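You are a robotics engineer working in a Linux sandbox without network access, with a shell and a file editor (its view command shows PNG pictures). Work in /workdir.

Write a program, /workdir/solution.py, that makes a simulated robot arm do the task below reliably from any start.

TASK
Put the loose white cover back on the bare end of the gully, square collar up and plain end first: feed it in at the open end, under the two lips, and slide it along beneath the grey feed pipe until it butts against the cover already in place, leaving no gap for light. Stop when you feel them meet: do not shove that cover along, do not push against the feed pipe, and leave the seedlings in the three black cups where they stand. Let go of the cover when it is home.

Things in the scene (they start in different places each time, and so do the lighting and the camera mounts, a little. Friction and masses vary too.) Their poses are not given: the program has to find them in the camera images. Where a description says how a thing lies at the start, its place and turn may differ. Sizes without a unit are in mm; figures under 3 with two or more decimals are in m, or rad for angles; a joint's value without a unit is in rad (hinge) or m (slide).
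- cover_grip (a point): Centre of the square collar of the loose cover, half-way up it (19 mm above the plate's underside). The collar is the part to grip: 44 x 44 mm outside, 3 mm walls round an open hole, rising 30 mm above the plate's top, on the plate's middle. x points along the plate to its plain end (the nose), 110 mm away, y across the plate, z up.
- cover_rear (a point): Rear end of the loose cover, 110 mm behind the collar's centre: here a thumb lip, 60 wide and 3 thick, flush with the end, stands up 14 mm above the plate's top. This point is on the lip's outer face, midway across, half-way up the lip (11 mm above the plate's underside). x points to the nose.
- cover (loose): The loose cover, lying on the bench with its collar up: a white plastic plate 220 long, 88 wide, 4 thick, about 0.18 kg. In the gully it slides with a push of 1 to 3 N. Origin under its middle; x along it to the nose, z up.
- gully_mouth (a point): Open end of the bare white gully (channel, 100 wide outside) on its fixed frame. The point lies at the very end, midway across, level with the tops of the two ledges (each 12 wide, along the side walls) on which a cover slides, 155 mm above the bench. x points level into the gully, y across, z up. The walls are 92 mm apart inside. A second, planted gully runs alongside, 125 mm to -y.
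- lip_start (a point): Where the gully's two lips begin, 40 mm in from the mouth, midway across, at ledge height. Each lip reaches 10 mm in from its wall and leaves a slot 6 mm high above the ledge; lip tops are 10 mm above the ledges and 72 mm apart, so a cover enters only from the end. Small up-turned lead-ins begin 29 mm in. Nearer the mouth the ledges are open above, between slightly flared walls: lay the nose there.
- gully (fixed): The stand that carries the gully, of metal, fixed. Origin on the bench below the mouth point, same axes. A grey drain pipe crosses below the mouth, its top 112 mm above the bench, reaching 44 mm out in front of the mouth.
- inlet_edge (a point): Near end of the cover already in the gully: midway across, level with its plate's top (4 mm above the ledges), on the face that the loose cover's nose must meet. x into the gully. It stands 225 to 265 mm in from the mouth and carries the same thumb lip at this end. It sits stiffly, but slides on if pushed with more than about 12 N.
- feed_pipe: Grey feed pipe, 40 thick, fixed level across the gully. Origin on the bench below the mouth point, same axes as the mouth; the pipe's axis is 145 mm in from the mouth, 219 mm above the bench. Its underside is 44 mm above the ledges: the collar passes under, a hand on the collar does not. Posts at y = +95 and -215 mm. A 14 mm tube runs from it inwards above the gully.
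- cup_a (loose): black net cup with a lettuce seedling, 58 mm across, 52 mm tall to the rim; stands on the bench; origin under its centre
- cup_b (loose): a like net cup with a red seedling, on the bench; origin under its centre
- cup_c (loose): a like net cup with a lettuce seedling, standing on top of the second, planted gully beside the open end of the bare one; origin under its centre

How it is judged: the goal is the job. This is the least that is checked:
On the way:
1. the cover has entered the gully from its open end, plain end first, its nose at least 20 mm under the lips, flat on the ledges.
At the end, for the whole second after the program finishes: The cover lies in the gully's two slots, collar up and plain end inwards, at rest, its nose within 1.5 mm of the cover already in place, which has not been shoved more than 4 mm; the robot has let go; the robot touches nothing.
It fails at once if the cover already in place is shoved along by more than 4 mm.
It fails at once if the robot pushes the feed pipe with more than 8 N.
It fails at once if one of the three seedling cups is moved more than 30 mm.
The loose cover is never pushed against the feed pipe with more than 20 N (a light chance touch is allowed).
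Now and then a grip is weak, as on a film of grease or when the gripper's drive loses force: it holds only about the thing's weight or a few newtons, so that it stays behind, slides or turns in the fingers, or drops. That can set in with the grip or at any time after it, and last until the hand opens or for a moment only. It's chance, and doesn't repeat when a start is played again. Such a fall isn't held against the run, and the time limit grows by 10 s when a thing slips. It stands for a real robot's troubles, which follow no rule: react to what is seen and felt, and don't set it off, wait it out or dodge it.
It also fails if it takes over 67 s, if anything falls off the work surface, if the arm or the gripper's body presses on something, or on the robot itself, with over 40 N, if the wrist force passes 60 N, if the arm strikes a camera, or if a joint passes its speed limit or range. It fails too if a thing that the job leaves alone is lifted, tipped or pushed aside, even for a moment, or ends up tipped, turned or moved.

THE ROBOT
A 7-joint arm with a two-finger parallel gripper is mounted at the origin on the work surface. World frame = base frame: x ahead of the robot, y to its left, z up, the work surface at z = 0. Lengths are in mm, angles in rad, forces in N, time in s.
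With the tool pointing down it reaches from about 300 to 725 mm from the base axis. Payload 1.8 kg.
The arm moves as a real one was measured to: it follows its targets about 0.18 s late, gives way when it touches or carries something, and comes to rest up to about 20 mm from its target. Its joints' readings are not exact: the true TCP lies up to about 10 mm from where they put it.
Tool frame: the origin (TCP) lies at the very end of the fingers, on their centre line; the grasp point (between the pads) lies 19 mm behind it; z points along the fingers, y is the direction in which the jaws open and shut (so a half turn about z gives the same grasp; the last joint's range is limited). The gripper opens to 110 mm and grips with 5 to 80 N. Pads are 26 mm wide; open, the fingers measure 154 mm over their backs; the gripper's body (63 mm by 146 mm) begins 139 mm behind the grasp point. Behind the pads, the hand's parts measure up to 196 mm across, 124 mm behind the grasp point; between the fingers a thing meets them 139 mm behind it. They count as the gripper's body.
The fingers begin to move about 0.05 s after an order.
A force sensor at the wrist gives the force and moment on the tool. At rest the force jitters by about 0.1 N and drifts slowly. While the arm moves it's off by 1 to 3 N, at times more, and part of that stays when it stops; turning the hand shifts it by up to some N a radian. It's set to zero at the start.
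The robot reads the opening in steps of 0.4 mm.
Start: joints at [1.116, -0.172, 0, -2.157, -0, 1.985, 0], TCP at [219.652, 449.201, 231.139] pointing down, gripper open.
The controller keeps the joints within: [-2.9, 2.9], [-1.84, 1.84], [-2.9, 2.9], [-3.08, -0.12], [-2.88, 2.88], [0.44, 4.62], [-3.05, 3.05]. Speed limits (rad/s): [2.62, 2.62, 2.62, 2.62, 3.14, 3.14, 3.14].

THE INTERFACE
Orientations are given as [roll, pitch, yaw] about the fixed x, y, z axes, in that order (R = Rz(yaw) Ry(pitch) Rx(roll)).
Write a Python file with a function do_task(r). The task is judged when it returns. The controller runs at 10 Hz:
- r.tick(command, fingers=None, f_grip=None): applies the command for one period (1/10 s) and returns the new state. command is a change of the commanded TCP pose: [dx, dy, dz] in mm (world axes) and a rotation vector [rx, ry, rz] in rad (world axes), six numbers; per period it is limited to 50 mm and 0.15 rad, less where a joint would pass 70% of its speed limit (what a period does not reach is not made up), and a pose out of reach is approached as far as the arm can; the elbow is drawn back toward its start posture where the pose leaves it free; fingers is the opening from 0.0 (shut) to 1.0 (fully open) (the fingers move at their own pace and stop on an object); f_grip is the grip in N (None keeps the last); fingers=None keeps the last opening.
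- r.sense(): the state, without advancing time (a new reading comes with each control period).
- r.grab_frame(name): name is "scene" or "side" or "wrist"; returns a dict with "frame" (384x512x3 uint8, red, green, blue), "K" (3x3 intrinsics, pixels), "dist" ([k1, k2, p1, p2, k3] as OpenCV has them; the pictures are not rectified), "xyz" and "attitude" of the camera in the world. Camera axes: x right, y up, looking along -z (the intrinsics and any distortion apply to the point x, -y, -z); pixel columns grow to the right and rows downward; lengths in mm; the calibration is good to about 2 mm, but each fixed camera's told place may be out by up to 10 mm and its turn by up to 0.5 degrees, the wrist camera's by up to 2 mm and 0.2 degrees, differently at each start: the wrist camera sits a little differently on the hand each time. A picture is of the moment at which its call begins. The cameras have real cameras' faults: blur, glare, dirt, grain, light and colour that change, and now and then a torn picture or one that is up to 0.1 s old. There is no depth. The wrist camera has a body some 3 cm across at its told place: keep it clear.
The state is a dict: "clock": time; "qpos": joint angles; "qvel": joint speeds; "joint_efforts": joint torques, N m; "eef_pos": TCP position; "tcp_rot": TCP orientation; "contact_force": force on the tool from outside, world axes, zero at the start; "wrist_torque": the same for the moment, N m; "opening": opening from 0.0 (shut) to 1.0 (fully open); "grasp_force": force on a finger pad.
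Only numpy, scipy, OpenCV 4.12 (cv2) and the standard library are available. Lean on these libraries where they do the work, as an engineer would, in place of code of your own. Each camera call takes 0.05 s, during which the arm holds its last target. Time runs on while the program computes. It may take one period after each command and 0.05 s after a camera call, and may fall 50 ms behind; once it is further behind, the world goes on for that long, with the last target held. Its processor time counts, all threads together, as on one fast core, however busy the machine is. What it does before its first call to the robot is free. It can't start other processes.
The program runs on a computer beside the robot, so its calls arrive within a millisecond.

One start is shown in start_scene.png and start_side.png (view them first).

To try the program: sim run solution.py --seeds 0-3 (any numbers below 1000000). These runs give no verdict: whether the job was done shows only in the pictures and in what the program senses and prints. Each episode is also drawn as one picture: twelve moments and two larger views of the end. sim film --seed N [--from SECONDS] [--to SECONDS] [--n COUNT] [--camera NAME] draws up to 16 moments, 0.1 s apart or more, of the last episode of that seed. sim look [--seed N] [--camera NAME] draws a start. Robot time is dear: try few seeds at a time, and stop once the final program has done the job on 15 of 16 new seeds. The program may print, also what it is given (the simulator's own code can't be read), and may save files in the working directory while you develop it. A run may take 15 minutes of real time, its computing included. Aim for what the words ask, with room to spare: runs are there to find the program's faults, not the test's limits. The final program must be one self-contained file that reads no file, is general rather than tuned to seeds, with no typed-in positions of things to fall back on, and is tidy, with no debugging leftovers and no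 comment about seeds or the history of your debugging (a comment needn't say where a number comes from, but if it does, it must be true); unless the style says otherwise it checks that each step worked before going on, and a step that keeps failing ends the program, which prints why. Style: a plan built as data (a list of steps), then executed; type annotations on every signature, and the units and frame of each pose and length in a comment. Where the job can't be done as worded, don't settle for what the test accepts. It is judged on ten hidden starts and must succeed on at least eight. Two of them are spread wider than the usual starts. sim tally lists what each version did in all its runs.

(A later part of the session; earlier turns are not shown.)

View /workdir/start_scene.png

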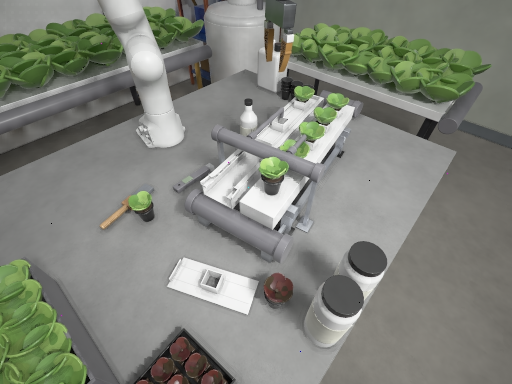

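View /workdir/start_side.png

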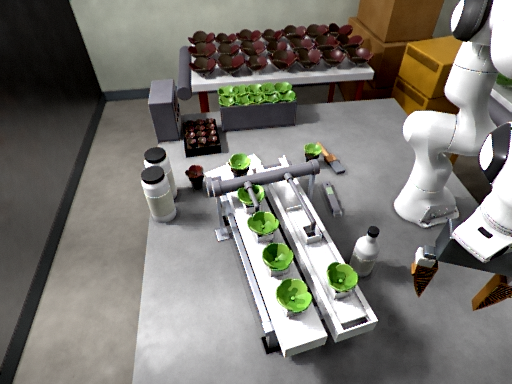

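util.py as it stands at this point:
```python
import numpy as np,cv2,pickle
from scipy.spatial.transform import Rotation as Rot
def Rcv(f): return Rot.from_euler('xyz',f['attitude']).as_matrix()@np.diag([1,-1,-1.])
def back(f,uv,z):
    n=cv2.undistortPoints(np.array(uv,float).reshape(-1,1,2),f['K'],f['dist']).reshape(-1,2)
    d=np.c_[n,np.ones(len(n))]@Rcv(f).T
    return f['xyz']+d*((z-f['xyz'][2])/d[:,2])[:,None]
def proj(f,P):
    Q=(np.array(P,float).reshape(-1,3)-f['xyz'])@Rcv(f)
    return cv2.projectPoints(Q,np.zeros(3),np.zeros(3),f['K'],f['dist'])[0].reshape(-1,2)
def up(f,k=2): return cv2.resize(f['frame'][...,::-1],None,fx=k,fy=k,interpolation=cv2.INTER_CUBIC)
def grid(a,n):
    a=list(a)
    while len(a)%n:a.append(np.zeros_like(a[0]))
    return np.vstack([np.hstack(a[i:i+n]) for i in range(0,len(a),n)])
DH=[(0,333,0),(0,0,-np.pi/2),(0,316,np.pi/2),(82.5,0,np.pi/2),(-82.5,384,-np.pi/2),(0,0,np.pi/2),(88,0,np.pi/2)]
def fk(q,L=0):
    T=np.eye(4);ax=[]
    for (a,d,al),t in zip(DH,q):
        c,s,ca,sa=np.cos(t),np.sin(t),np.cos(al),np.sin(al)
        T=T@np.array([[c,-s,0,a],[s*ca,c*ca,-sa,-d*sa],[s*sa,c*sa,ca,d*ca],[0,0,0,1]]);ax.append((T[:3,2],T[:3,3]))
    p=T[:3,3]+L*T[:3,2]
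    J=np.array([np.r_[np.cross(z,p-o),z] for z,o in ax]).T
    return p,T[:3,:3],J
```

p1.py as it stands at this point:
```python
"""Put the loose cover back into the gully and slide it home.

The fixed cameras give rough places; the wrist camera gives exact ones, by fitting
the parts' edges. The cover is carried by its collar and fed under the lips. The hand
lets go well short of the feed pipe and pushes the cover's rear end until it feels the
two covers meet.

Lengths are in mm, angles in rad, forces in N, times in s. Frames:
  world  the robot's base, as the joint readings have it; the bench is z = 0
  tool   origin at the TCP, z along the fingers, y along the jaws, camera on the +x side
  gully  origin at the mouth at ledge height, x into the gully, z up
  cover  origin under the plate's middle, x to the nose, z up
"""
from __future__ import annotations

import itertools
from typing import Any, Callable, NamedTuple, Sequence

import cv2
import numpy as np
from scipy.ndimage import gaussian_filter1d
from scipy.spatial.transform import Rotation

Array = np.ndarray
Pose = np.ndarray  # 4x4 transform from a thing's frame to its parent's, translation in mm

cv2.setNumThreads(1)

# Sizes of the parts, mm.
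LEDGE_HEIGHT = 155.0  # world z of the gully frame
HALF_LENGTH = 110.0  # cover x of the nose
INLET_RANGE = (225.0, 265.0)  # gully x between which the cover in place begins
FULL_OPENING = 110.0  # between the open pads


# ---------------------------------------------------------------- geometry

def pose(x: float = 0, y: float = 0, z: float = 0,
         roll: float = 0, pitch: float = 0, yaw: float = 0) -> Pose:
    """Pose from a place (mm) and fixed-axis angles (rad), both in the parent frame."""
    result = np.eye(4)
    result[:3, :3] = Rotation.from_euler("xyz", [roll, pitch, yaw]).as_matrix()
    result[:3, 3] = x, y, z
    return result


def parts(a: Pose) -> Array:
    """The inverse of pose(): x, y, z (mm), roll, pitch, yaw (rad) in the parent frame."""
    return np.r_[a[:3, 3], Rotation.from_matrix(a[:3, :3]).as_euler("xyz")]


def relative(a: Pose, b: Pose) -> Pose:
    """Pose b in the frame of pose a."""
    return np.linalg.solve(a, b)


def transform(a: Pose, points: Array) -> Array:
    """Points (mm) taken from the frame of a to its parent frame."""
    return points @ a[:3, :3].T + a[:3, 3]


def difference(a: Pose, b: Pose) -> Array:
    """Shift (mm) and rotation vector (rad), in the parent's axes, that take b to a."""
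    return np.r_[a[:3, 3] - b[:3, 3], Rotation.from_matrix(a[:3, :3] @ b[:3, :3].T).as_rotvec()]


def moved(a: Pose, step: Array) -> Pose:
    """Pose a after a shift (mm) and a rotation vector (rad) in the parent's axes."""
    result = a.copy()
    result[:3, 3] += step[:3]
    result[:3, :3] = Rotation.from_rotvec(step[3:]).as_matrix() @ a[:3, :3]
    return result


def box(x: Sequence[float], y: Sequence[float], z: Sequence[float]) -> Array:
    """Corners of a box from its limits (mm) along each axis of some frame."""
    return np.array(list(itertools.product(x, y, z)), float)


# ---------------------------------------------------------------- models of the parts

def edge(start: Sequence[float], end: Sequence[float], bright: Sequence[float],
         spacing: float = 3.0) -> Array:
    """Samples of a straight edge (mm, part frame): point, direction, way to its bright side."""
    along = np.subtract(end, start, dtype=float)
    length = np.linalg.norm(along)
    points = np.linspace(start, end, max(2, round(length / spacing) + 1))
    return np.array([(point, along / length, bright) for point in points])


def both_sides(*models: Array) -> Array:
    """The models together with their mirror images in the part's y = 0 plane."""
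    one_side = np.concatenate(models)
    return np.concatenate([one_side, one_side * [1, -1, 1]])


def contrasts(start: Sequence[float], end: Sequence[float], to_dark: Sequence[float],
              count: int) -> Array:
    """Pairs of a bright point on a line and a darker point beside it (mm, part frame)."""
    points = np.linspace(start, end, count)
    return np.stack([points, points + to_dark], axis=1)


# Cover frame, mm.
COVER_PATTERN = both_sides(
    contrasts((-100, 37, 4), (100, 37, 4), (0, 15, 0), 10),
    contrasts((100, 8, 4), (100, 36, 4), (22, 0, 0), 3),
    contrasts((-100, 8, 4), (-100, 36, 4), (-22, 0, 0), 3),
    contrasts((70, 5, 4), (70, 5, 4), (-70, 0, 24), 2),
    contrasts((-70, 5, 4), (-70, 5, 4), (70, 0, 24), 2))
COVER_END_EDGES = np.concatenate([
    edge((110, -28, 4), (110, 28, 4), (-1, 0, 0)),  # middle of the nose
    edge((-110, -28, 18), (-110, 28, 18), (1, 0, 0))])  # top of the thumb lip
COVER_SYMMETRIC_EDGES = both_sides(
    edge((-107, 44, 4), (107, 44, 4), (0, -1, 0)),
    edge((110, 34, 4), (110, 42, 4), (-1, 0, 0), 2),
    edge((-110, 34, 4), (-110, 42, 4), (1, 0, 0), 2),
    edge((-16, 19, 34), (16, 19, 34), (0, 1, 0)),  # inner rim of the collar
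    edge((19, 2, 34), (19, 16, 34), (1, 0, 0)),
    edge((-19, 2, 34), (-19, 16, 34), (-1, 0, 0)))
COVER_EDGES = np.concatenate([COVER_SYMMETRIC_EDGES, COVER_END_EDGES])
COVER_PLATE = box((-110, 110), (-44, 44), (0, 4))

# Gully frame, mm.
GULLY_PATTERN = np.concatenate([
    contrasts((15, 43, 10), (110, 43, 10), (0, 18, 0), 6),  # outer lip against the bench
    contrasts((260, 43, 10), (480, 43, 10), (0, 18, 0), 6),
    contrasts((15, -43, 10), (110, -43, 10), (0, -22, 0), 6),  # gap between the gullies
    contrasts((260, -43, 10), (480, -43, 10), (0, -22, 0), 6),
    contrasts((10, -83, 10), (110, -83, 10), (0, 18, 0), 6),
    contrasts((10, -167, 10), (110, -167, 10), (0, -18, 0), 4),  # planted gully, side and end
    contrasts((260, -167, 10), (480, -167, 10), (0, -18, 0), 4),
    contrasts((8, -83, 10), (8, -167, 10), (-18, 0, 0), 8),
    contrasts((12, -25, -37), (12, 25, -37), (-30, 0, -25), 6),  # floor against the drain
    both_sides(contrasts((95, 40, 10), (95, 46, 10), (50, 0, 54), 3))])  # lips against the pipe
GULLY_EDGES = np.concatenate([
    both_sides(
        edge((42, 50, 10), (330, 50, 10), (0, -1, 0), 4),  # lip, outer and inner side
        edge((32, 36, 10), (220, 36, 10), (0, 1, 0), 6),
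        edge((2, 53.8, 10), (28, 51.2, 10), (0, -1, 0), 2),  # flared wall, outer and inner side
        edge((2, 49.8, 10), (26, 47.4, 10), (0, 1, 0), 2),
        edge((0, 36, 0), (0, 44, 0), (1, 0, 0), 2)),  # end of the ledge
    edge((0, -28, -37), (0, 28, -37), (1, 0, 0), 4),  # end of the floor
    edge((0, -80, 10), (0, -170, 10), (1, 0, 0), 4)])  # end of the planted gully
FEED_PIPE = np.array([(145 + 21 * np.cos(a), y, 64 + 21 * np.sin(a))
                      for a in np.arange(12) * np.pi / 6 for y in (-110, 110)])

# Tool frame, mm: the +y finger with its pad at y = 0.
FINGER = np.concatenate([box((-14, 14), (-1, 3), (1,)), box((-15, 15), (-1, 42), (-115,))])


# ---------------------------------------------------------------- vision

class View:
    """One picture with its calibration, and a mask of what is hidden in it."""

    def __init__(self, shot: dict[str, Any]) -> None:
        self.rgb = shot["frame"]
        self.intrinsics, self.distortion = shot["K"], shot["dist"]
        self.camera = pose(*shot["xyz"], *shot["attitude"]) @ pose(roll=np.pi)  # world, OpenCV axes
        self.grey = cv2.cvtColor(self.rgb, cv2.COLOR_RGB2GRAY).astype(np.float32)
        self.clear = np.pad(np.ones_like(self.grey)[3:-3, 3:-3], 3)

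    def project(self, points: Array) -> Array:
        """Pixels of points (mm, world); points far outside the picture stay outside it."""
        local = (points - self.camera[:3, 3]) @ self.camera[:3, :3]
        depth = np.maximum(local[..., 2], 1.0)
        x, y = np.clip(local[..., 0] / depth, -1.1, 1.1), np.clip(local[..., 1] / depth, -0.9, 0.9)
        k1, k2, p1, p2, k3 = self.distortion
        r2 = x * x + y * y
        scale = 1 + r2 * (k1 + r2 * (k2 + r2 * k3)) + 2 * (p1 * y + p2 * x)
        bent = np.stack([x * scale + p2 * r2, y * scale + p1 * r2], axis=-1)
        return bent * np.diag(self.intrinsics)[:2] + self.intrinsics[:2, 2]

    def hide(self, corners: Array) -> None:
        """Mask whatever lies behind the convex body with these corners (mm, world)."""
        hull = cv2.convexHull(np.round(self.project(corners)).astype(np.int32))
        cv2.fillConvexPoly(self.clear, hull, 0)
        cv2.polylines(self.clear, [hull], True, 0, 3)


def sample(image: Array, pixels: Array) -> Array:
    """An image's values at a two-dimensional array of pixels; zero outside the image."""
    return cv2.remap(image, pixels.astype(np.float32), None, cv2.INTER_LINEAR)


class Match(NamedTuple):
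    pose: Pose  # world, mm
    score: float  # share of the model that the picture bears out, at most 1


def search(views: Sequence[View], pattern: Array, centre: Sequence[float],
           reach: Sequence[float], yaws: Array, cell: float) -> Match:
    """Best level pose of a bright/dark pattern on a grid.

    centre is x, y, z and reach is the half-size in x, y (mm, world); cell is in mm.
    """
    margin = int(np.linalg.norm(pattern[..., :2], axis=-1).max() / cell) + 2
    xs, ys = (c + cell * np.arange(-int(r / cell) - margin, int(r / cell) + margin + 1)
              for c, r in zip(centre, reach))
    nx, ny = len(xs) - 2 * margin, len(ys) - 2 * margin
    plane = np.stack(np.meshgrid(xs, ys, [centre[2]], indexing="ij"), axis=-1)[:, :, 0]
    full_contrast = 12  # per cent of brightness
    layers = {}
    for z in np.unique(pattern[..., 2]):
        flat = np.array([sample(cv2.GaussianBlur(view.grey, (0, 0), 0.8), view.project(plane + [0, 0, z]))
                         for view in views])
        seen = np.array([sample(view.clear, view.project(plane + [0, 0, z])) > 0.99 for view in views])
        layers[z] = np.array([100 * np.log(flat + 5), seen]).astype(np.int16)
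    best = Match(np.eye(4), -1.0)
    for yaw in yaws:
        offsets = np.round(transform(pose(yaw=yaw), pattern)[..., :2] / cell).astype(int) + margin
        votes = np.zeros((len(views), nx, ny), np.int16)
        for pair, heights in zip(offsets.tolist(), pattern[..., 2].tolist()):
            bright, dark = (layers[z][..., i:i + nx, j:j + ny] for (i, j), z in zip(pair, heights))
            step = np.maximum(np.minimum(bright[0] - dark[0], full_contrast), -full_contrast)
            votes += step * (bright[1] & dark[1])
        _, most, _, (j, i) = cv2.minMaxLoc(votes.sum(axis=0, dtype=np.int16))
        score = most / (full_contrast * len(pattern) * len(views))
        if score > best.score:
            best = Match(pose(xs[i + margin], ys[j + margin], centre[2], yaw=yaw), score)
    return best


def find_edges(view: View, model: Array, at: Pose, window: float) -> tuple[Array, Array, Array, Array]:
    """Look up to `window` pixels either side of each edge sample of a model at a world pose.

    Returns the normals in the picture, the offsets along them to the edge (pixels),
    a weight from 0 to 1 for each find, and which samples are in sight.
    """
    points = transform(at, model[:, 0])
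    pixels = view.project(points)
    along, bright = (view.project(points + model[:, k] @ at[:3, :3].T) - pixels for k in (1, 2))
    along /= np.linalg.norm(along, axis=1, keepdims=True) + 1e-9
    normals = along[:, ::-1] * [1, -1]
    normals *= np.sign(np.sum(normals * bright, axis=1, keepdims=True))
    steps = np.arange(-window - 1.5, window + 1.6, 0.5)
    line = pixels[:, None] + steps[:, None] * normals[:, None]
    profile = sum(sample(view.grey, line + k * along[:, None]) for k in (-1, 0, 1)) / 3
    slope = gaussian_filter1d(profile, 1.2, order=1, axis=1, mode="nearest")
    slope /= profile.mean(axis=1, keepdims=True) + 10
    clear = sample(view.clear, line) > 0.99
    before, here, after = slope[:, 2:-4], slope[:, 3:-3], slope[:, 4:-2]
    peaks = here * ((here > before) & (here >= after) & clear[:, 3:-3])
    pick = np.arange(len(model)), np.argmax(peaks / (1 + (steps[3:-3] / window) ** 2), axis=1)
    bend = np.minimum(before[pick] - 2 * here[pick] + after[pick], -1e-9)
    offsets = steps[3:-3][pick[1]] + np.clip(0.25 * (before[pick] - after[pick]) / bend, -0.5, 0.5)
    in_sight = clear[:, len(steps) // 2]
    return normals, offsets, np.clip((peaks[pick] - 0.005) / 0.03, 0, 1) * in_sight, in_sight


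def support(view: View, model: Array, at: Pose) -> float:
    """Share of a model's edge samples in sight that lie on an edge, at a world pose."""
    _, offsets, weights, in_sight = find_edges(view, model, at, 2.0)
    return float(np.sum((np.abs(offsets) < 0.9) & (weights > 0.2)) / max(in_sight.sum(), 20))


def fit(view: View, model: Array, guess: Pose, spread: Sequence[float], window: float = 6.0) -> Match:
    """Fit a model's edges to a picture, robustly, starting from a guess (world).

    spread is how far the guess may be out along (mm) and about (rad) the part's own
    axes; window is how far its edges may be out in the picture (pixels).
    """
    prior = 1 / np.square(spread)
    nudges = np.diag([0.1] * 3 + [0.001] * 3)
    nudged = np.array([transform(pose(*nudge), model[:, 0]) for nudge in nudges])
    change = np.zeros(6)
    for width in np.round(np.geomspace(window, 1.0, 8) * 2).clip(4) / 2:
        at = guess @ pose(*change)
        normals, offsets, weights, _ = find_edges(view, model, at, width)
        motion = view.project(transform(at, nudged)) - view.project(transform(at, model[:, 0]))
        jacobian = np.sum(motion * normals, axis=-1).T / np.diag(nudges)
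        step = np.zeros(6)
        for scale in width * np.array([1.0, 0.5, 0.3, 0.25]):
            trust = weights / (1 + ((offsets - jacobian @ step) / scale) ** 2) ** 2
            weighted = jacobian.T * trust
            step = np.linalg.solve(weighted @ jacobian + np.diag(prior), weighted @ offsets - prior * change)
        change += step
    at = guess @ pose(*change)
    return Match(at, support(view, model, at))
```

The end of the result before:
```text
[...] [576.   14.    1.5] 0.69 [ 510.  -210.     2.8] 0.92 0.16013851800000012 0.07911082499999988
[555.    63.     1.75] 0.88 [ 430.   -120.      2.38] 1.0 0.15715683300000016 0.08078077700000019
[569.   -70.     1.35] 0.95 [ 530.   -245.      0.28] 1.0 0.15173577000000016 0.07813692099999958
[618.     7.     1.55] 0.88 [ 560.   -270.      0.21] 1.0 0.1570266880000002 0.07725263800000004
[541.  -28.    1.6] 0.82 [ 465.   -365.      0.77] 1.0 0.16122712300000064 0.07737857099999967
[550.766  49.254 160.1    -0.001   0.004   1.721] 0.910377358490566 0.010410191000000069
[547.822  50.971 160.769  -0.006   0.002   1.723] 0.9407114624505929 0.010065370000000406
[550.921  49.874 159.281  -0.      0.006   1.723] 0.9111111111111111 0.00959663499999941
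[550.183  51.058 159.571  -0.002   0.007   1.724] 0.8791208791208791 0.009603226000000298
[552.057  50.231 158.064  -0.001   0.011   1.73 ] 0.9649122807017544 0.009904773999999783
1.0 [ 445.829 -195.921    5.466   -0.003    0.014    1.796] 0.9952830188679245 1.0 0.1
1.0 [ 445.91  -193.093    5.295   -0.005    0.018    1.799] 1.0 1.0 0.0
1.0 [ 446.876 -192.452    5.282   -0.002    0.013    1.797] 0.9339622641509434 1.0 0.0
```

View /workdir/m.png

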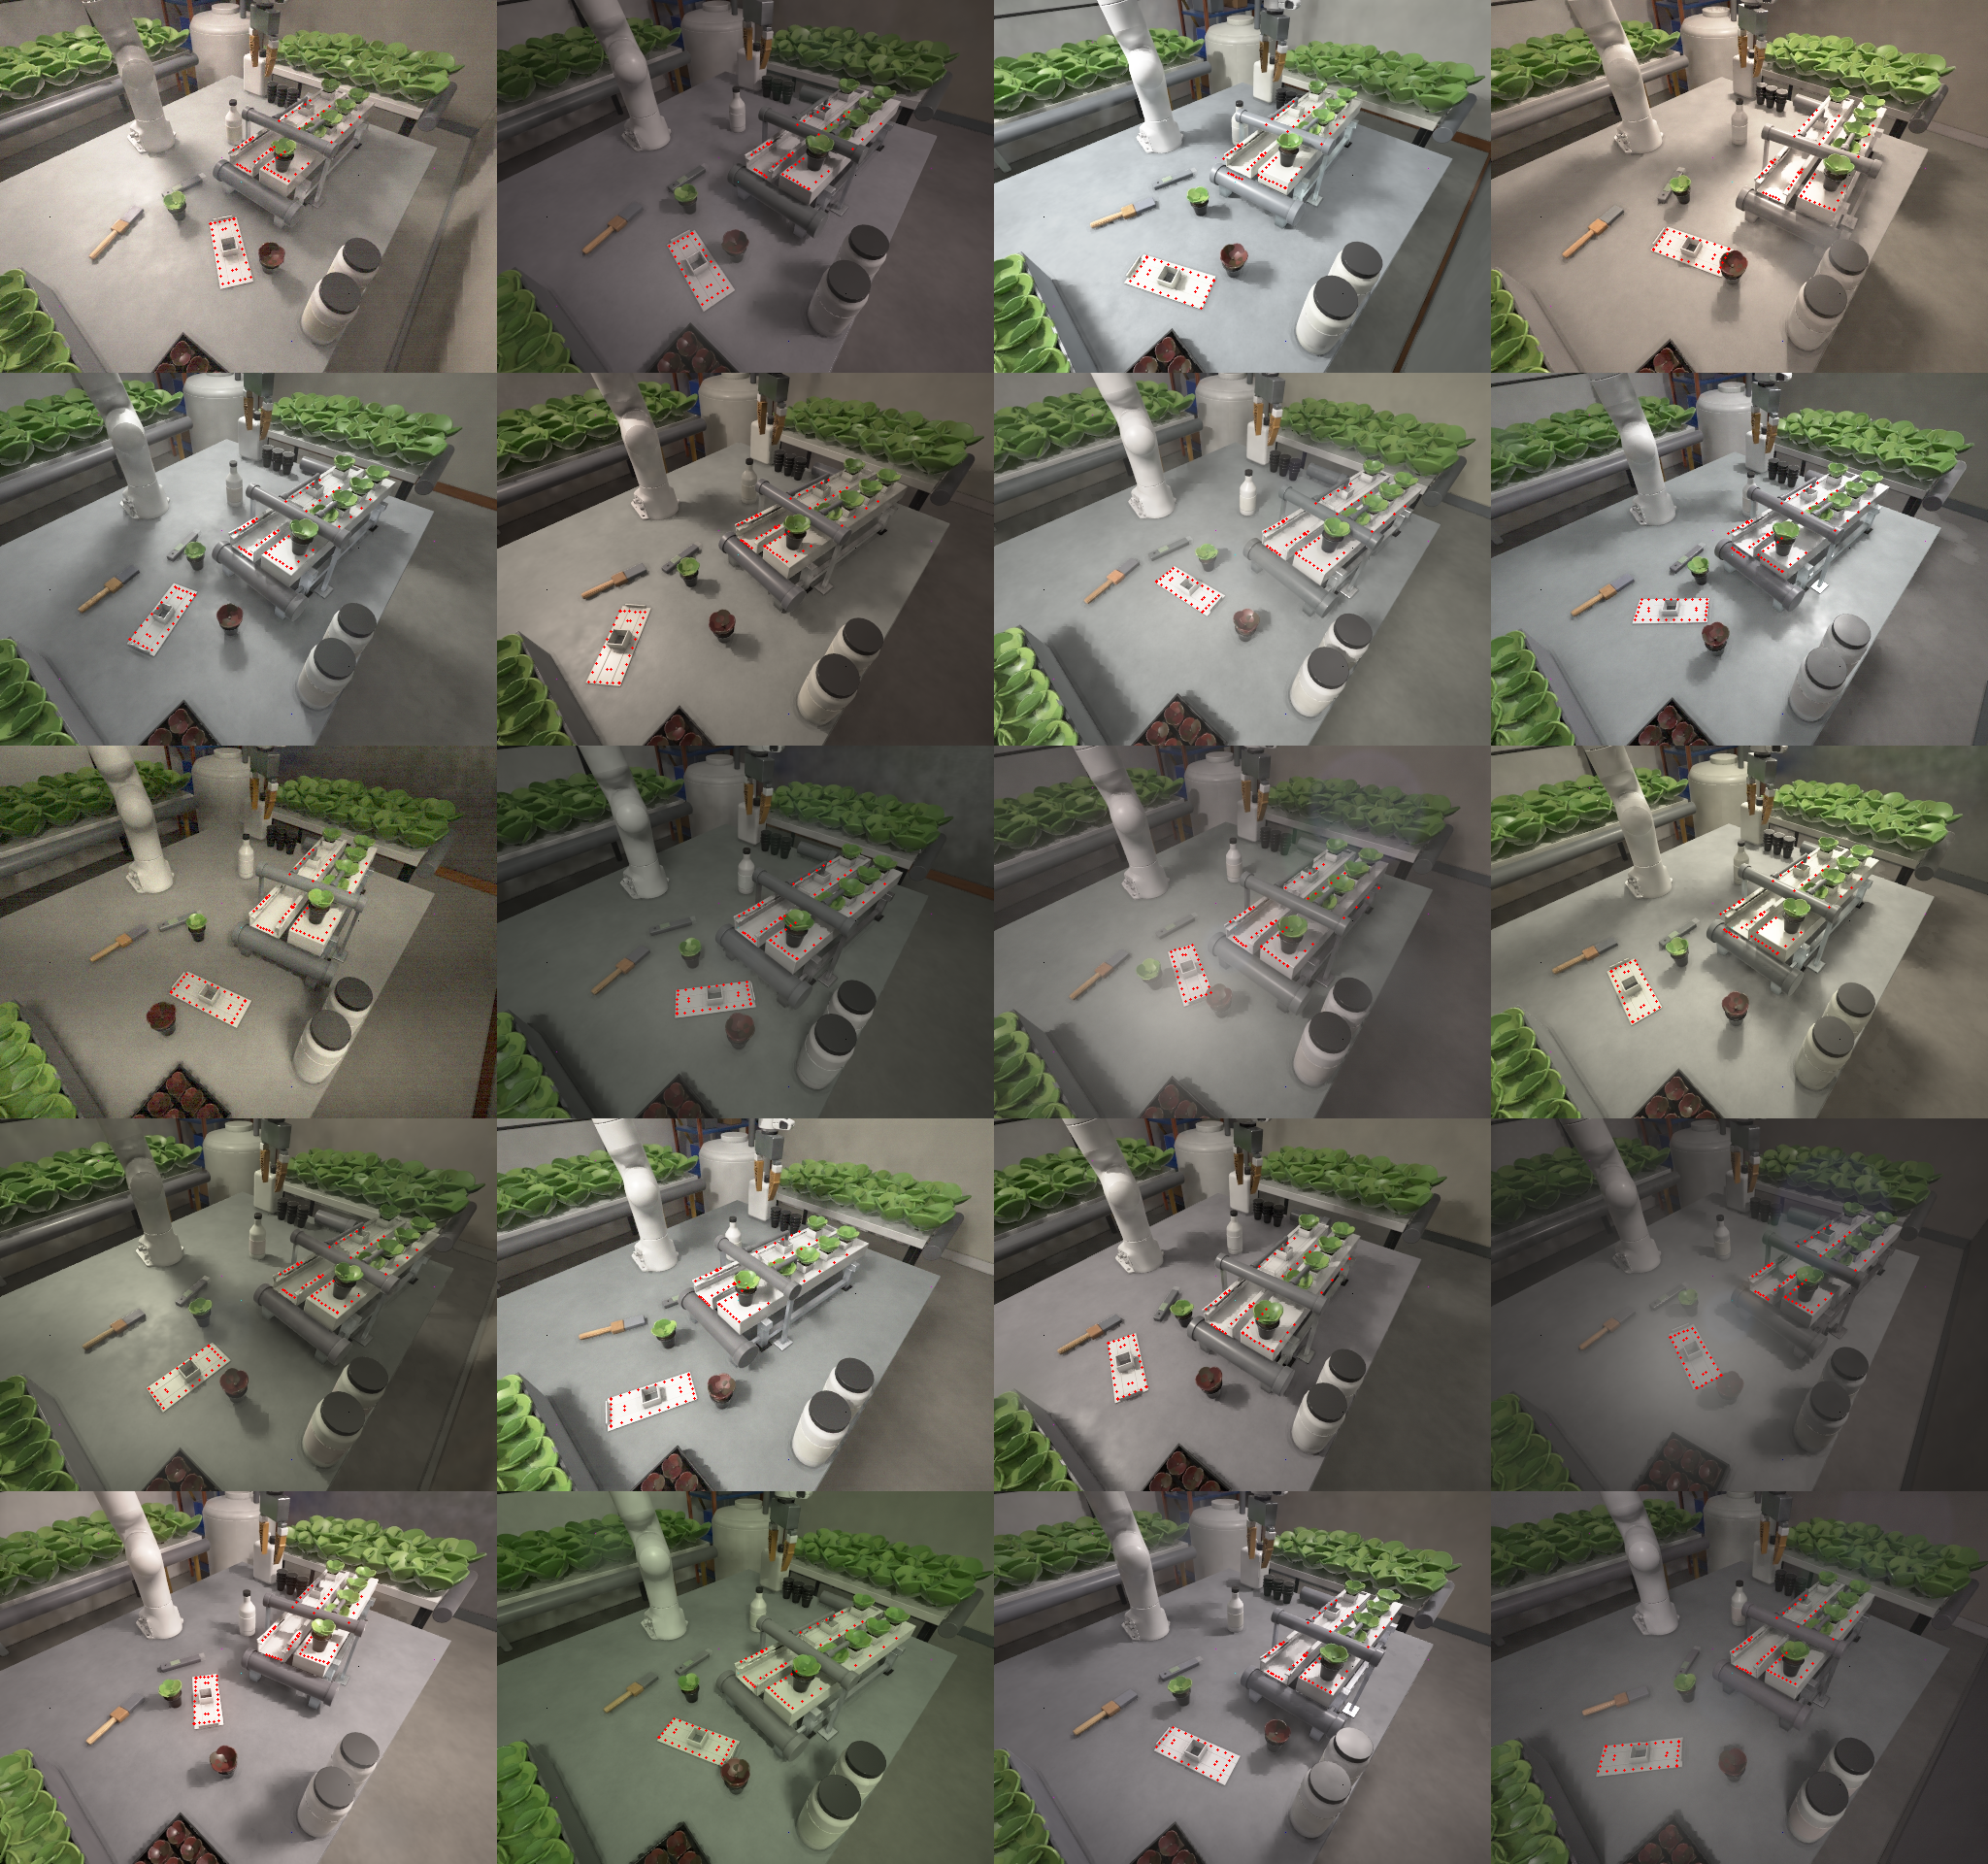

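```bash
cd /workdir; cat > ex2.py <<'E'
import numpy as np,pickle
from scipy.spatial.transform import Rotation as Rot
def do_task(r):
    s=r.sense(); p=s['eef_pos'].copy(); R=Rot.from_euler('xyz',s['tcp_rot']);log=[]
    def to(P,Q):
        nonlocal p,R
        s=r.tick(np.r_[P-p,(Q*R.inv()).as_rotvec()]);p,R=P,Q;return s
    R0=Rot.from_euler('xyz',[np.pi,0,1.6]);P0=np.array([500,-170,200.])
    for P,n in [(p+[0,0,110],8),(P0+[0,0,130],25),(P0,10),(P0,10)]:
        a,Ra=p.copy(),R
        for u in 0.5-0.5*np.cos(np.linspace(0,np.pi,n+1))[1:]: to(a+(P-a)*u,Rot.from_rotvec((R0*Ra.inv()).as_rotvec()*u)*Ra)
    for t in np.arange(220)*.1:
        d=np.sin(2*np.pi*t/np.array([7,5.3,4.3,6.1,9,3.7]))*[20,20,14,.05,.06,.06]
        s=to(P0+d[:3],Rot.from_rotvec(d[3:])*R0);log.append((p,R.as_matrix(),s))
    pickle.dump(log,open('d/ex2.pkl','wb'))
E
sim run ex2.py --seeds 4; cat > an2.py <<'E'
from util import *
from scipy.optimize import least_squares
np.set_printoptions(precision=2,suppress=True,linewidth=200)
log=pickle.load(open('d/ex2.pkl','rb'))[10:]
S=[s for _,_,s in log]
E=np.array([np.r_[(p-s['eef_pos'])/1000,(Rot.from_matrix(R)*Rot.from_euler('xyz',s['tcp_rot']).inv()).as_rotvec()] for p,R,s in log])
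q=np.array([s['qpos'] for s in S]);v=np.array([s['qvel'] for s in S]);tau=np.array([s['joint_efforts'] for s in S])
def Jm(q,L):
    J=fk(q,L)[2];J[:3]/=1000;return J
dq=np.array([np.linalg.pinv(Jm(a,348.3))@e for a,e in zip(q,E)])
vc=np.gradient(q+dq,axis=0)*10
J0=np.array([Jm(a,0) for a in q]);J1=np.array([Jm(a,1) for a in q])-J0
def model(x):
    J=J0+J1*x[0];d=dq-x[10]*vc
    return np.einsum('nij,ni->nj',J,np.einsum('nij,nj->ni',J,d)*np.repeat(x[1:3],3)-np.einsum('nij,nj->ni',J,v)*np.repeat(x[11:13],3))+x[3:10]*d-np.array([4,6,5,5,3,2,1])*x[13]*v
X=np.c_[np.ones(len(q)),q-q.mean(0)]
def res(x):
    r=tau-model(x);return (r-X@np.linalg.lstsq(X,r,rcond=None)[0]).ravel()
r=least_squares(res,[107,400,15,40,30,50,25,35,25,10,.05,37,2,1],x_scale='jac');print(r.x,r.fun.reshape(-1,7).std(0))
m=model(r.x)
for j in range(7):print(j+1,[ (round(m[k,j].mean(),2),round(m[k,j].std(),2),k.sum()) for k in (v[:,j]>.008,v[:,j]<-.008)])
print(q[::20,2]);F=np.array([s['contact_force'] for s in S]);print(F.mean(0),F.std(0))
E
python3 an2.py | sed 's/np.float64//g;s/np.int64//g'
```

```text
seed 4: ran (28.6 s)
  peaks (forces smoothed over 0.04 s; joint_speed as a share of its limit): {'wrist_N': 1.55, 'joint_speed': 0.28}
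seed 4 drawn, picture: /workdir/pics/film_3_4.png
1 run
[ 96.85 387.75  13.62  16.58  30.68  63.59  26.26  33.63  26.11  11.     0.08  32.21   1.78   1.22] [0.12 0.05 0.18 0.03 0.03 0.02 0.02]
1 [((0.82), (0.09), (37)), ((0.09), (0.36), (97))]
2 [((-0.33), (0.14), (74)), ((-2.6), (0.19), (66))]
3 [((0.39), (0.68), (109)), ((-0.65), (0.21), (34))]
4 [((1.75), (0.05), (86)), ((-0.24), (0.06), (77))]
5 [((0.49), (0.07), (69)), ((-0.79), (0.05), (63))]
6 [((1.25), (0.04), (69)), ((-0.42), (0.03), (50))]
7 [((0.54), (0.02), (72)), ((-0.36), (0.02), (68))]
[-0.25 -0.14 -0.07 -0.04 -0.04  0.01 -0.02 -0.03  0.03 -0.03 -0.01]
[ 0.17 -0.14  0.06] [0.25 0.25 0.21]
```

```bash
cd /workdir; python3 - <<'E'
s=open('p1.py').read()
s=s.replace("  tool   origin at the TCP, z along the fingers, y along the jaws, camera on the +x side","  hand   the tool frame turned over: origin at the TCP, z up the fingers, camera towards +x")
s=s.replace("""# Tool frame, mm: the +y finger with its pad at y = 0.
FINGER = np.concatenate([box((-14, 14), (-1, 3), (1,)), box((-15, 15), (-1, 42), (-115,))])""","""# Hand frame, mm: the +y finger with its pad at y = 0.
FINGER = np.concatenate([box((-14, 14), (0, 3), (-1,)), box((-15, 15), (0, 42), (115,))])""")
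open('p1.py','w').write(s)
E
cat > p2.py <<'E'


# ---------------------------------------------------------------- the arm

# Modified Denavit-Hartenberg rows: a (mm), d (mm), alpha (quarter turns).
LINKS = [(0, 333, 0), (0, 0, -1), (0, 316, 1), (82.5, 0, 1), (-82.5, 384, -1), (0, 0, 1), (88, 0, 1)]
FLANGE_OFFSET, TCP_OFFSET = 107.0, 348.3  # mm along the last joint's axis
# The arm acts as a spring at the flange (N/m, N m/rad) plus one in each joint (N m/rad).
FLANGE_STIFFNESS = np.diag([400.0] * 3 + [15.0] * 3)
JOINT_STIFFNESS = np.diag([40.0, 30, 50, 25, 35, 25, 10])
FRICTION_RELIEF = np.array([0.3, 0.8, 0.3, 0.75, 0.45, 0.65, 0.35])  # N m, less than the friction
LAST_JOINT_LIMIT = 2.96  # rad
FLIP = pose(roll=np.pi)  # hand frame in the tool frame


def jacobian_at(joints: Array, offset: float) -> Array:
    """Jacobian (m, rad; world axes) of the point `offset` mm along the last joint's axis."""
    links = [pose(x=a, roll=quarters * np.pi / 2) @ pose(z=d, yaw=angle)
             for (a, d, quarters), angle in zip(LINKS, joints)]
    frames = np.array(list(itertools.accumulate(links, np.matmul)))
    axes, origins = frames[:, :3, 2], frames[:, :3, 3]
    return np.c_[np.cross(axes, origins[-1] + offset * axes[-1] - origins) / 1000, axes].T


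class Arm:
    """Servos the hand to world poses, making up for the joints' friction and sag."""

    def __init__(self, robot: Any) -> None:
        self.robot = robot
        self.state = robot.sense()
        self.commanded = self.hand  # world; what the controller has been told
        self.goals = [self.hand] * 3  # world; the latest goals, oldest first
        self.sag = np.zeros(6)  # mm, rad in world axes; added to each goal
        self.mount = relative(self.hand, View(robot.grab_frame("wrist")).camera)  # hand frame
        self.width, self.squeeze = FULL_OPENING, 40.0  # ordered opening (mm) and grip (N)

    @property
    def hand(self) -> Pose:
        """The hand's world pose."""
        return pose(*self.state["eef_pos"], *self.state["tcp_rot"]) @ FLIP

    @property
    def opening(self) -> float:
        """Distance between the pads, mm."""
        return self.state["opening"] * FULL_OPENING

    @property
    def force(self) -> Array:
        """Outside force on the hand, N in world axes."""
        return np.array(self.state["contact_force"])

    def track(self, goal: Pose, free: bool = True) -> None:
        """Follow a world pose for one period. Sag is learnt only while the hand is free."""
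        to_si = np.array([0.001] * 3 + [1.0] * 3)
        error = difference(self.goals[0], self.hand)  # the arm runs two periods late
        advance = difference(goal, self.goals[-1])
        self.goals = self.goals[1:] + [goal]
        if free:
            pace = np.linalg.norm(advance / np.repeat([5.0, 0.02], 3))
            limit = np.repeat([6.0, 0.02], 3)
            self.sag += 0.22 * np.clip(error, -limit, limit) / (1 + pace ** 2)
        tcp, flange = (jacobian_at(self.state["qpos"], d) for d in (TCP_OFFSET, FLANGE_OFFSET))
        wanted = np.linalg.pinv(tcp, rcond=0.02) @ ((error + 3 * advance) * to_si)
        stiffness = flange.T @ FLANGE_STIFFNESS @ flange + JOINT_STIFFNESS
        relief = tcp @ np.linalg.solve(stiffness, FRICTION_RELIEF * np.tanh(wanted / 0.004)) / to_si
        step = difference(moved(goal, self.sag + relief), self.commanded)
        step /= max(1.0, np.linalg.norm(step[:3]) / 48, np.linalg.norm(step[3:]) / 0.148)
        self.commanded = moved(self.commanded, step)
        self.state = self.robot.tick(step, self.width / FULL_OPENING, self.squeeze)

    def hold(self, periods: int, free: bool = True) -> Array:
        """Stay put; returns the mean outside force (N, world axes)."""
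        forces = []
        for _ in range(periods):
            self.track(self.goals[-1], free)
            forces.append(self.force)
        return np.mean(forces, axis=0)

    def move(self, *waypoints: Pose, speed: float = 320.0, free: bool = True,
             watch: Callable[[], None] | None = None) -> None:
        """Go by way of world poses at up to `speed` mm/s, rounding the corners.

        The hand turns the way that keeps the last joint in range, and stops short of
        the few headings that it cannot reach. `watch` is called after each period.
        """
        knots = np.array([parts(point) for point in (self.goals[-1], *waypoints)])
        bearings = np.arctan2(knots[:, 1], knots[:, 0])
        turns = (knots[:, 5] - bearings + np.pi) % (2 * np.pi) - np.pi
        knots[:, 5] = bearings + np.clip(turns, -LAST_JOINT_LIMIT, LAST_JOINT_LIMIT)
        legs = np.linalg.norm(np.diff(knots, axis=0).reshape(-1, 2, 3), axis=2) / [speed, 1.35]
        times = np.r_[0, np.cumsum(legs.max(axis=1) + 1e-3)]
        ticks = np.arange(-0.3, times[-1] + 0.5, 0.1)
        path = [np.convolve(np.interp(ticks, times, column), np.array([1, 2, 2, 2, 1]) / 8, "valid")
                for column in knots.T]
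        for point in zip(*path):
            self.track(pose(*point), free)
            if watch:
                watch()

    def settle(self, tolerance: float) -> bool:
        """Wait until the hand rests within `tolerance` mm of its goal; False if it does not."""
        weights = np.repeat([1.0, HALF_LENGTH], 3)
        self.hold(1)
        for _ in range(15):
            before = self.hand
            self.hold(1)
            if all(np.abs(difference(other, self.hand) * weights).max() < limit
                   for other, limit in ((self.goals[-1], tolerance), (before, tolerance / 2))):
                return True
        return False

    def set_fingers(self, width: float) -> None:
        """Order an opening (mm) and wait for the fingers to stop."""
        self.width = width
        self.hold(2, free=False)
        for _ in range(15):
            before = self.opening
            self.hold(1, free=False)
            if abs(self.opening - before) < 0.5:
                return

    def look(self) -> tuple[View, Pose]:
        """A wrist picture with the fingers masked, and the hand's world pose in it."""
        view = View(self.robot.grab_frame("wrist"))
        hand = view.camera @ np.linalg.inv(self.mount)
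        for side in (1, -1):
            view.hide(transform(hand, (FINGER + [0, self.opening / 2, 0]) * [1, side, 1]))
        return view, hand
E
cat > p3.py <<'E'


# ---------------------------------------------------------------- the steps

COLLAR_WIDTH = 44.0  # mm
CLEAR_OPENING = 68.0  # mm; passes the collar and keeps the fingers inside the plate's outline
GRIP = pose(z=9)  # hand in the cover frame, mm
TRAVEL_HEIGHT = 310.0  # world z of the TCP that clears the pipe and the plants, mm
CARRY_HEIGHT = 185.0  # world z of the TCP that takes the cover over the bench's clutter, mm
NOSE_DIP = 0.02  # rad; nose-down pitch of the cover as it is laid on the ledges
LAY_AT, RELEASE_AT = 14.0, 150.0  # gully x of the nose, mm
FINGER_HALF_WIDTH = 13.0  # hand x of the side of the fingers, mm


class StepFailed(Exception):
    """A step's check did not hold."""


def require(condition: bool, otherwise: str) -> None:
    if not condition:
        raise StepFailed(otherwise)


def at_height(a: Pose, z: float) -> Pose:
    """A world pose, levelled and put at height z (mm)."""
    x, y, *_, yaw = parts(a)
    return pose(x, y, z, yaw=yaw)


def within_reach(a: Pose) -> Pose:
    """A world pose for looking from, drawn in to 675 mm from the base axis if need be."""
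    result = a.copy()
    result[:2, 3] *= min(1.0, 675 / np.linalg.norm(a[:2, 3]))
    return result


def best_of(measure: Callable[[], Match], good: float, tries: int = 3) -> Match:
    """Measure again, in a new picture, while the score is short of good."""
    best = measure()
    for _ in range(tries - 1):
        if best.score < good:
            best = max(best, measure(), key=lambda match: match.score)
    return best


def thumb_lip_place(view: View, gully: Pose, low: float, high: float) -> float:
    """Gully x (mm), between low and high, at which a thumb lip's bright top begins."""
    xs = np.arange(low, high, 0.25)
    ys = np.r_[-28:-12, 13:29]  # either side of the tube above the gully
    grid = np.stack(np.meshgrid(xs, ys, [18.0]), axis=-1)[:, :, 0]
    rise = gaussian_filter1d(sample(view.grey, view.project(transform(gully, grid))), 3, order=1, mode="nearest")
    return float(xs[np.argmax(np.median(rise, axis=0))])


class Job:
    """What is known of the scene, and the actions that the plan is made of."""

    def __init__(self, robot: Any) -> None:
        self.robot = robot
        self.arm = Arm(robot)
        self.gully: Pose  # world
        self.inlet: float  # gully x of the cover in place, mm
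        self.cover: Pose  # world; where the loose cover last lay
        self.held: Pose  # the cover in the hand frame
        self.tare: Array  # N, world axes; the force read while nothing is touched

    def nose(self) -> Array:
        """Place (mm) and angles (rad) of the held cover's nose in the gully frame."""
        return parts(relative(self.gully, self.arm.hand @ self.held @ pose(HALF_LENGTH)))

    def hand_for_nose(self, x: float, y: float, z: float, pitch: float = NOSE_DIP) -> Pose:
        """World pose of the hand that puts the nose's underside at x, y, z (mm, gully)."""
        return self.gully @ pose(x, y, z, pitch=pitch) @ pose(-HALF_LENGTH) @ np.linalg.inv(self.held)

    def felt(self) -> Array:
        """Contact force on the hand, N in gully axes."""
        return (self.arm.force - self.tare) @ self.gully[:3, :3]

    def check_grip(self) -> None:
        require(abs(self.arm.opening - COLLAR_WIDTH) < 5, "the collar is not between the fingers")

    def see_held_cover(self) -> None:
        """Update the cover's pose in the hand; fails if it has slipped."""
        def measure() -> Match:
            view, hand = self.arm.look()
            match = fit(view, COVER_EDGES, hand @ self.held, (3, 3, 2, 0.01, 0.03, 0.03), 8)
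            return Match(relative(hand, match.pose), match.score)

        self.check_grip()
        match = best_of(measure, 0.8)
        shift = parts(relative(self.held, match.pose))
        dbg("held", parts(match.pose), match.score, shift)
        require(match.score > 0.6, "the cover is not where it was gripped")
        self.held = match.pose
        require(np.linalg.norm(shift[:3]) < 6 and np.linalg.norm(shift[3:]) < 0.07,
                "the cover has slipped in the fingers")

    def see_whole_gully(self) -> View:
        """Look down on the gully from above the far joint and update its pose."""
        def measure() -> Match:
            view, _ = self.arm.look()
            yaws = parts(self.gully)[5] + np.arange(-0.15, 0.16, 0.02)
            rough = search([view], GULLY_PATTERN, self.gully[:3, 3], (40, 40), yaws, 3).pose
            view.hide(transform(rough, FEED_PIPE))
            return fit(view, GULLY_EDGES, rough, (10, 10, 6, 0.01, 0.01, 0.05), 8)

        post = within_reach(self.gully @ pose(170, 0, 130))
        self.arm.move(at_height(self.arm.hand, TRAVEL_HEIGHT), at_height(post, TRAVEL_HEIGHT), post)
        self.arm.settle(3)
        match = best_of(measure, 0.8)
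        dbg("gully", parts(match.pose), match.score, parts(relative(self.gully, match.pose)))
        require(match.score > 0.5, "the gully is not where it was spotted")
        self.gully = match.pose
        return self.arm.look()[0]

    def see_mouth(self) -> None:
        """Update the gully's pose from the part of it that shows beyond the held cover."""
        def measure() -> Match:
            view, hand = self.arm.look()
            view.hide(transform(hand @ self.held, COVER_PLATE))
            return fit(view, GULLY_EDGES, self.gully, (4, 4, 2, 0.002, 0.002, 0.003), 7)

        match = best_of(measure, 0.75)
        dbg("mouth", match.score, parts(relative(self.gully, match.pose)))
        require(match.score > 0.5, "the gully's mouth is not in sight")
        self.gully = match.pose

    def spot_gully(self) -> None:
        views = [View(self.robot.grab_frame(name)) for name in ("scene", "side")]
        match = search(views, GULLY_PATTERN, (500, 0, LEDGE_HEIGHT), (260, 400), np.arange(0, 2 * np.pi, 0.05), 7)
        dbg(parts(match.pose), match.score)
        require(match.score > 0.35, "no gully in the fixed cameras' pictures")
        self.gully = match.pose

    def survey_gully(self) -> None:
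        view = self.see_whole_gully()
        self.inlet = thumb_lip_place(view, self.gully, INLET_RANGE[0] - 8, INLET_RANGE[1] + 8)
        dbg("inlet", self.inlet, keep=("before", view, self.gully))

    def spot_cover(self) -> None:
        def measure() -> Match:
            view = View(self.robot.grab_frame("scene"))
            return search([view], COVER_PATTERN, (480, 0, 0), (300, 600), np.arange(0, np.pi, 0.07), 5)

        match = best_of(measure, 0.85, tries=2)
        dbg(parts(match.pose), match.score)
        require(match.score > 0.6, "no loose cover on the bench")
        self.cover = match.pose

    def survey_cover(self) -> None:
        def measure() -> Match:
            view, _ = self.arm.look()
            rough = search([view], COVER_PATTERN, self.cover[:3, 3], (60, 60), np.arange(0, np.pi, 0.05), 4).pose
            found = fit(view, COVER_SYMMETRIC_EDGES, rough, (10, 10, 8, 0.02, 0.02, 0.1), 10).pose
            found = max(found, found @ pose(yaw=np.pi), key=lambda way: support(view, COVER_END_EDGES, way))
            dbg("ends", [support(view, COVER_END_EDGES, w) for w in (found, found @ pose(yaw=np.pi))])
            return Match(found, support(view, COVER_EDGES, found))

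        arm = self.arm
        arm.width = FULL_OPENING
        post = pose(*self.cover[:2, 3], 230, yaw=parts(arm.hand)[5]) @ pose(-45)
        arm.move(at_height(post, max(arm.hand[2, 3], post[2, 3])), post)
        arm.settle(4)
        match = best_of(measure, 0.85)
        dbg(parts(match.pose), match.score)
        require(match.score > 0.6, "the cover is not where it was spotted")
        self.cover = match.pose

    def grip_collar(self) -> None:
        arm = self.arm
        arm.width = CLEAR_OPENING
        arm.move(self.cover @ pose(z=130), self.cover @ pose(z=60))
        arm.settle(2.5)
        match = best_of(lambda: fit(arm.look()[0], COVER_EDGES, self.cover, (5, 5, 4, 0.01, 0.01, 0.03), 10), 0.85)
        dbg(parts(match.pose), match.score)
        require(match.score > 0.6, "the cover is not below the hand")
        self.cover = match.pose
        arm.move(self.cover @ GRIP, speed=100)
        arm.settle(1.5)
        dbg("at grip", parts(relative(self.cover, arm.hand)), arm.force)
        arm.set_fingers(0)
        dbg("closed", parts(relative(self.cover, arm.hand)), arm.force, arm.opening, arm.state["grasp_force"])
        self.check_grip()
        x, _, z, _, pitch, _ = parts(relative(arm.hand, self.cover))
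        self.held = pose(x, 0, z, pitch=pitch)  # the pads centre and square the collar

    def lift_cover(self) -> None:
        self.arm.move(pose(z=25) @ self.arm.goals[-1], watch=self.check_grip)
        self.arm.hold(1)
        self.see_held_cover()

    def carry_to_mouth(self) -> None:
        arm = self.arm
        arm.move(at_height(arm.hand, CARRY_HEIGHT), at_height(self.hand_for_nose(-60, 0, 0), CARRY_HEIGHT),
                 self.hand_for_nose(-12, 0, 20), speed=250, watch=self.check_grip)
        arm.settle(2.5)
        self.see_held_cover()
        self.see_mouth()

    def lay_nose(self) -> None:
        arm = self.arm
        arm.move(self.hand_for_nose(LAY_AT, 0, 17), speed=80)
        arm.settle(1.2)
        self.see_mouth()
        self.tare = arm.hold(2)
        for z in np.r_[16:5:-2.0, 5:-7:-0.8]:
            arm.track(self.hand_for_nose(LAY_AT, 0, z))
            trace(z, self.nose(), self.felt())
            self.check_grip()
            if self.felt()[2] > 1.0 and z < 12:
                break
        dbg("laid", self.nose(), self.felt())
        require(abs(self.nose()[2]) < 4.5, "the nose did not come to rest on the ledges")

    def feed_in(self) -> None:
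        arm = self.arm
        y, z = 0.0, self.nose()[2]
        x = LAY_AT
        while x < RELEASE_AT:
            x += 2.5 if x < 55 else 4.5
            force = self.felt()
            y += np.clip(0.2 * force[1], -0.6, 0.6)
            z += np.clip(0.25 * (force[2] - 1.0), -0.8, 0.8)
            arm.track(self.hand_for_nose(x, y, z, np.interp(x, (45, 95), (NOSE_DIP, 0))), free=False)
            trace(x, y, z, self.nose(), self.felt())
            self.check_grip()
            require(np.linalg.norm(self.felt()) < 12, "the cover jams in the gully")
        arm.hold(2, free=False)
        dbg("fed", self.nose(), self.felt())

    def let_go(self) -> None:
        arm = self.arm
        self.cover = arm.hand @ self.held
        arm.look()
        arm.set_fingers(CLEAR_OPENING - 6)
        centre = parts(relative(self.gully, self.cover))[0]
        arm.move(self.gully @ pose(centre, 0, 50), self.gully @ pose(centre - HALF_LENGTH - 32, 0, 50), speed=200)
        arm.settle(3)
        match = fit(arm.look()[0], COVER_EDGES, self.gully @ pose(centre), (10, 2, 1, 0.003, 0.005, 0.02), 10)
        dbg("in gully", centre, parts(relative(self.gully, match.pose)), match.score)
        self.cover = match.pose

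    def push_home(self) -> None:
        arm = self.arm
        x = parts(relative(self.gully, self.cover))[0] - HALF_LENGTH - 32
        arm.width = 0
        arm.move(self.gully @ pose(x, 0, 0), speed=120)
        arm.settle(2)
        self.tare = arm.hold(3)
        home = self.inlet - 2 * HALF_LENGTH - FINGER_HALF_WIDTH
        while x < home + 40:
            left = home - parts(relative(self.gully, arm.hand))[0]
            x += np.interp(left, (10, 35), (1.0, 5.0))
            arm.track(self.gully @ pose(x, 0, 0), free=False)
            trace(x, left, parts(relative(self.gully, arm.hand)), self.felt())
            if -self.felt()[0] > 6.5:
                break
        dbg("met", left, self.felt())
        x = parts(relative(self.gully, arm.hand))[0]
        arm.track(self.gully @ pose(x, 0, 0), free=False)
        trace(self.felt())
        arm.move(self.gully @ pose(x - 15, 0, 0), self.gully @ pose(x - 20, 0, 60), speed=150, free=False)

    def inspect_joint(self) -> None:
        self.arm.width = FULL_OPENING
        view = self.see_whole_gully()
        rear = thumb_lip_place(view, self.gully, self.inlet - 230, self.inlet - 215)
        dbg("gap", self.inlet - rear - 220, keep=("after", view, self.gully))


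def do_task(r: Any) -> None:
    job = Job(r)
    for step in (job.spot_gully, job.spot_cover, job.survey_gully, job.survey_cover, job.grip_collar, job.lift_cover,
                 job.carry_to_mouth, job.lay_nose, job.feed_in, job.let_go, job.push_home, job.inspect_joint):
        print(round(job.arm.state["clock"], 1), step.__name__)
        step()
E
cat > p9.py <<'E'

import pickle,os
np.set_printoptions(precision=3,suppress=True,linewidth=200)
REC=dict(frames=[],states=[],keep=[],trace=[])
def _f(a): return ' '.join('%.2f'%x if isinstance(x,float) else str(x) for x in a)
def dbg(*a,keep=None):
    print('   ',_f(a));REC['trace'].append('## '+_f(a))
    if keep: REC['keep'].append((keep[0],len(REC['frames'])-1,keep[2],a))
def trace(*a): REC['trace'].append('%.2f '%REC['states'][-1]['clock']+_f(a))
class Wrap:
    def __init__(s,r): s.r=r
    def sense(s): return s.r.sense()
    def tick(s,*a):
        st=s.r.tick(*a);REC['states'].append(st);return st
    def grab_frame(s,n):
        f=s.r.grab_frame(n);REC['frames'].append((n,REC['states'][-1]['clock'] if REC['states'] else 0,f));return f
_do=do_task
def do_task(r):
    try:_do(Wrap(r))
    finally:
        n='%d'%(REC['frames'][1][2]['xyz'][0]*1000%10000);print('REC',n)
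        pickle.dump(REC,open(f'd/r{n}.pkl','wb'));open(f'd/r{n}.txt','w').write('\n'.join(REC['trace']))
E
cat p1.py p2.py p3.py p9.py > dev.py; sim run dev.py --seeds 1
```

```text
seed 1: ran (32.04 s, 0.34 s of it while the program computed)
  peaks (forces smoothed over 0.04 s; joint_speed as a share of its limit): {'wrist_N': 6.77, 'joint_speed': 0.36}
  printed:
    0.0 spot_gully
        [549.    42.   155.     0.     0.     1.75] 0.72
    0.0 spot_cover
        [ 440.   -190.      0.      0.      0.      1.82] 1.00
    0.0 survey_gully
        gully [547.654  50.972 160.766  -0.005   0.002   1.723] 0.93 [ 9.068 -0.275  5.766 -0.005  0.002 -0.027]
        inlet 238.75
    3.3 survey_cover
        ends [1.0, 0.0]
        [ 446.791 -196.815    4.712   -0.002    0.019    1.795] 1.00
    6.1 grip_collar
        [ 446.191 -192.399    4.894   -0.006    0.017    1.8  ] 1.00
        at grip [ 1.11   1.098  7.945  0.002 -0.004  0.002] [0.077 0.41  0.119]
        closed [ 0.783  0.054  8.308 -0.    -0.003  0.002] [ 0.593  0.241 -1.454] 41.70 39.99
    9.7 lift_cover
        held [ 0.115  1.591 -8.498 -0.001  0.001  0.   ] 1.00 [ 0.924  1.591 -0.19  -0.001 -0.003  0.   ]
    10.3 carry_to_mouth
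        held [ 0.07   1.644 -8.593 -0.001  0.002  0.   ] 0.98 [-0.045  0.052 -0.095 -0.     0.001  0.   ]
        mouth 0.81 [-0.561 -4.762 -2.879 -0.     0.     0.003]
    12.7 lay_nose
        mouth 1.00 [ 0.417  0.491  0.27  -0.    -0.    -0.   ]
        laid [13.873  0.239  0.46  -0.001  0.02   0.001] [0.004 0.215 1.522]
    15.7 feed_in
        fed [143.817   1.128   1.491   0.002   0.018   0.002] [-0.424  0.22   0.638]
    19.7 let_go
        in gully 33.83 [33.427 -1.671  0.883 -0.     0.002  0.007] 0.93
    21.8 push_home
        met -0.76 [-6.669  0.895  0.312]
    28.7 inspect_joint
        gully [547.307  51.237 160.799  -0.003   0.001   1.722] 0.92 [ 0.473  4.571  2.644  0.002 -0.001 -0.004]
        gap 0.75
    REC 107
seed 1 drawn, picture: /workdir/pics/film_4_1.png
1 run
```

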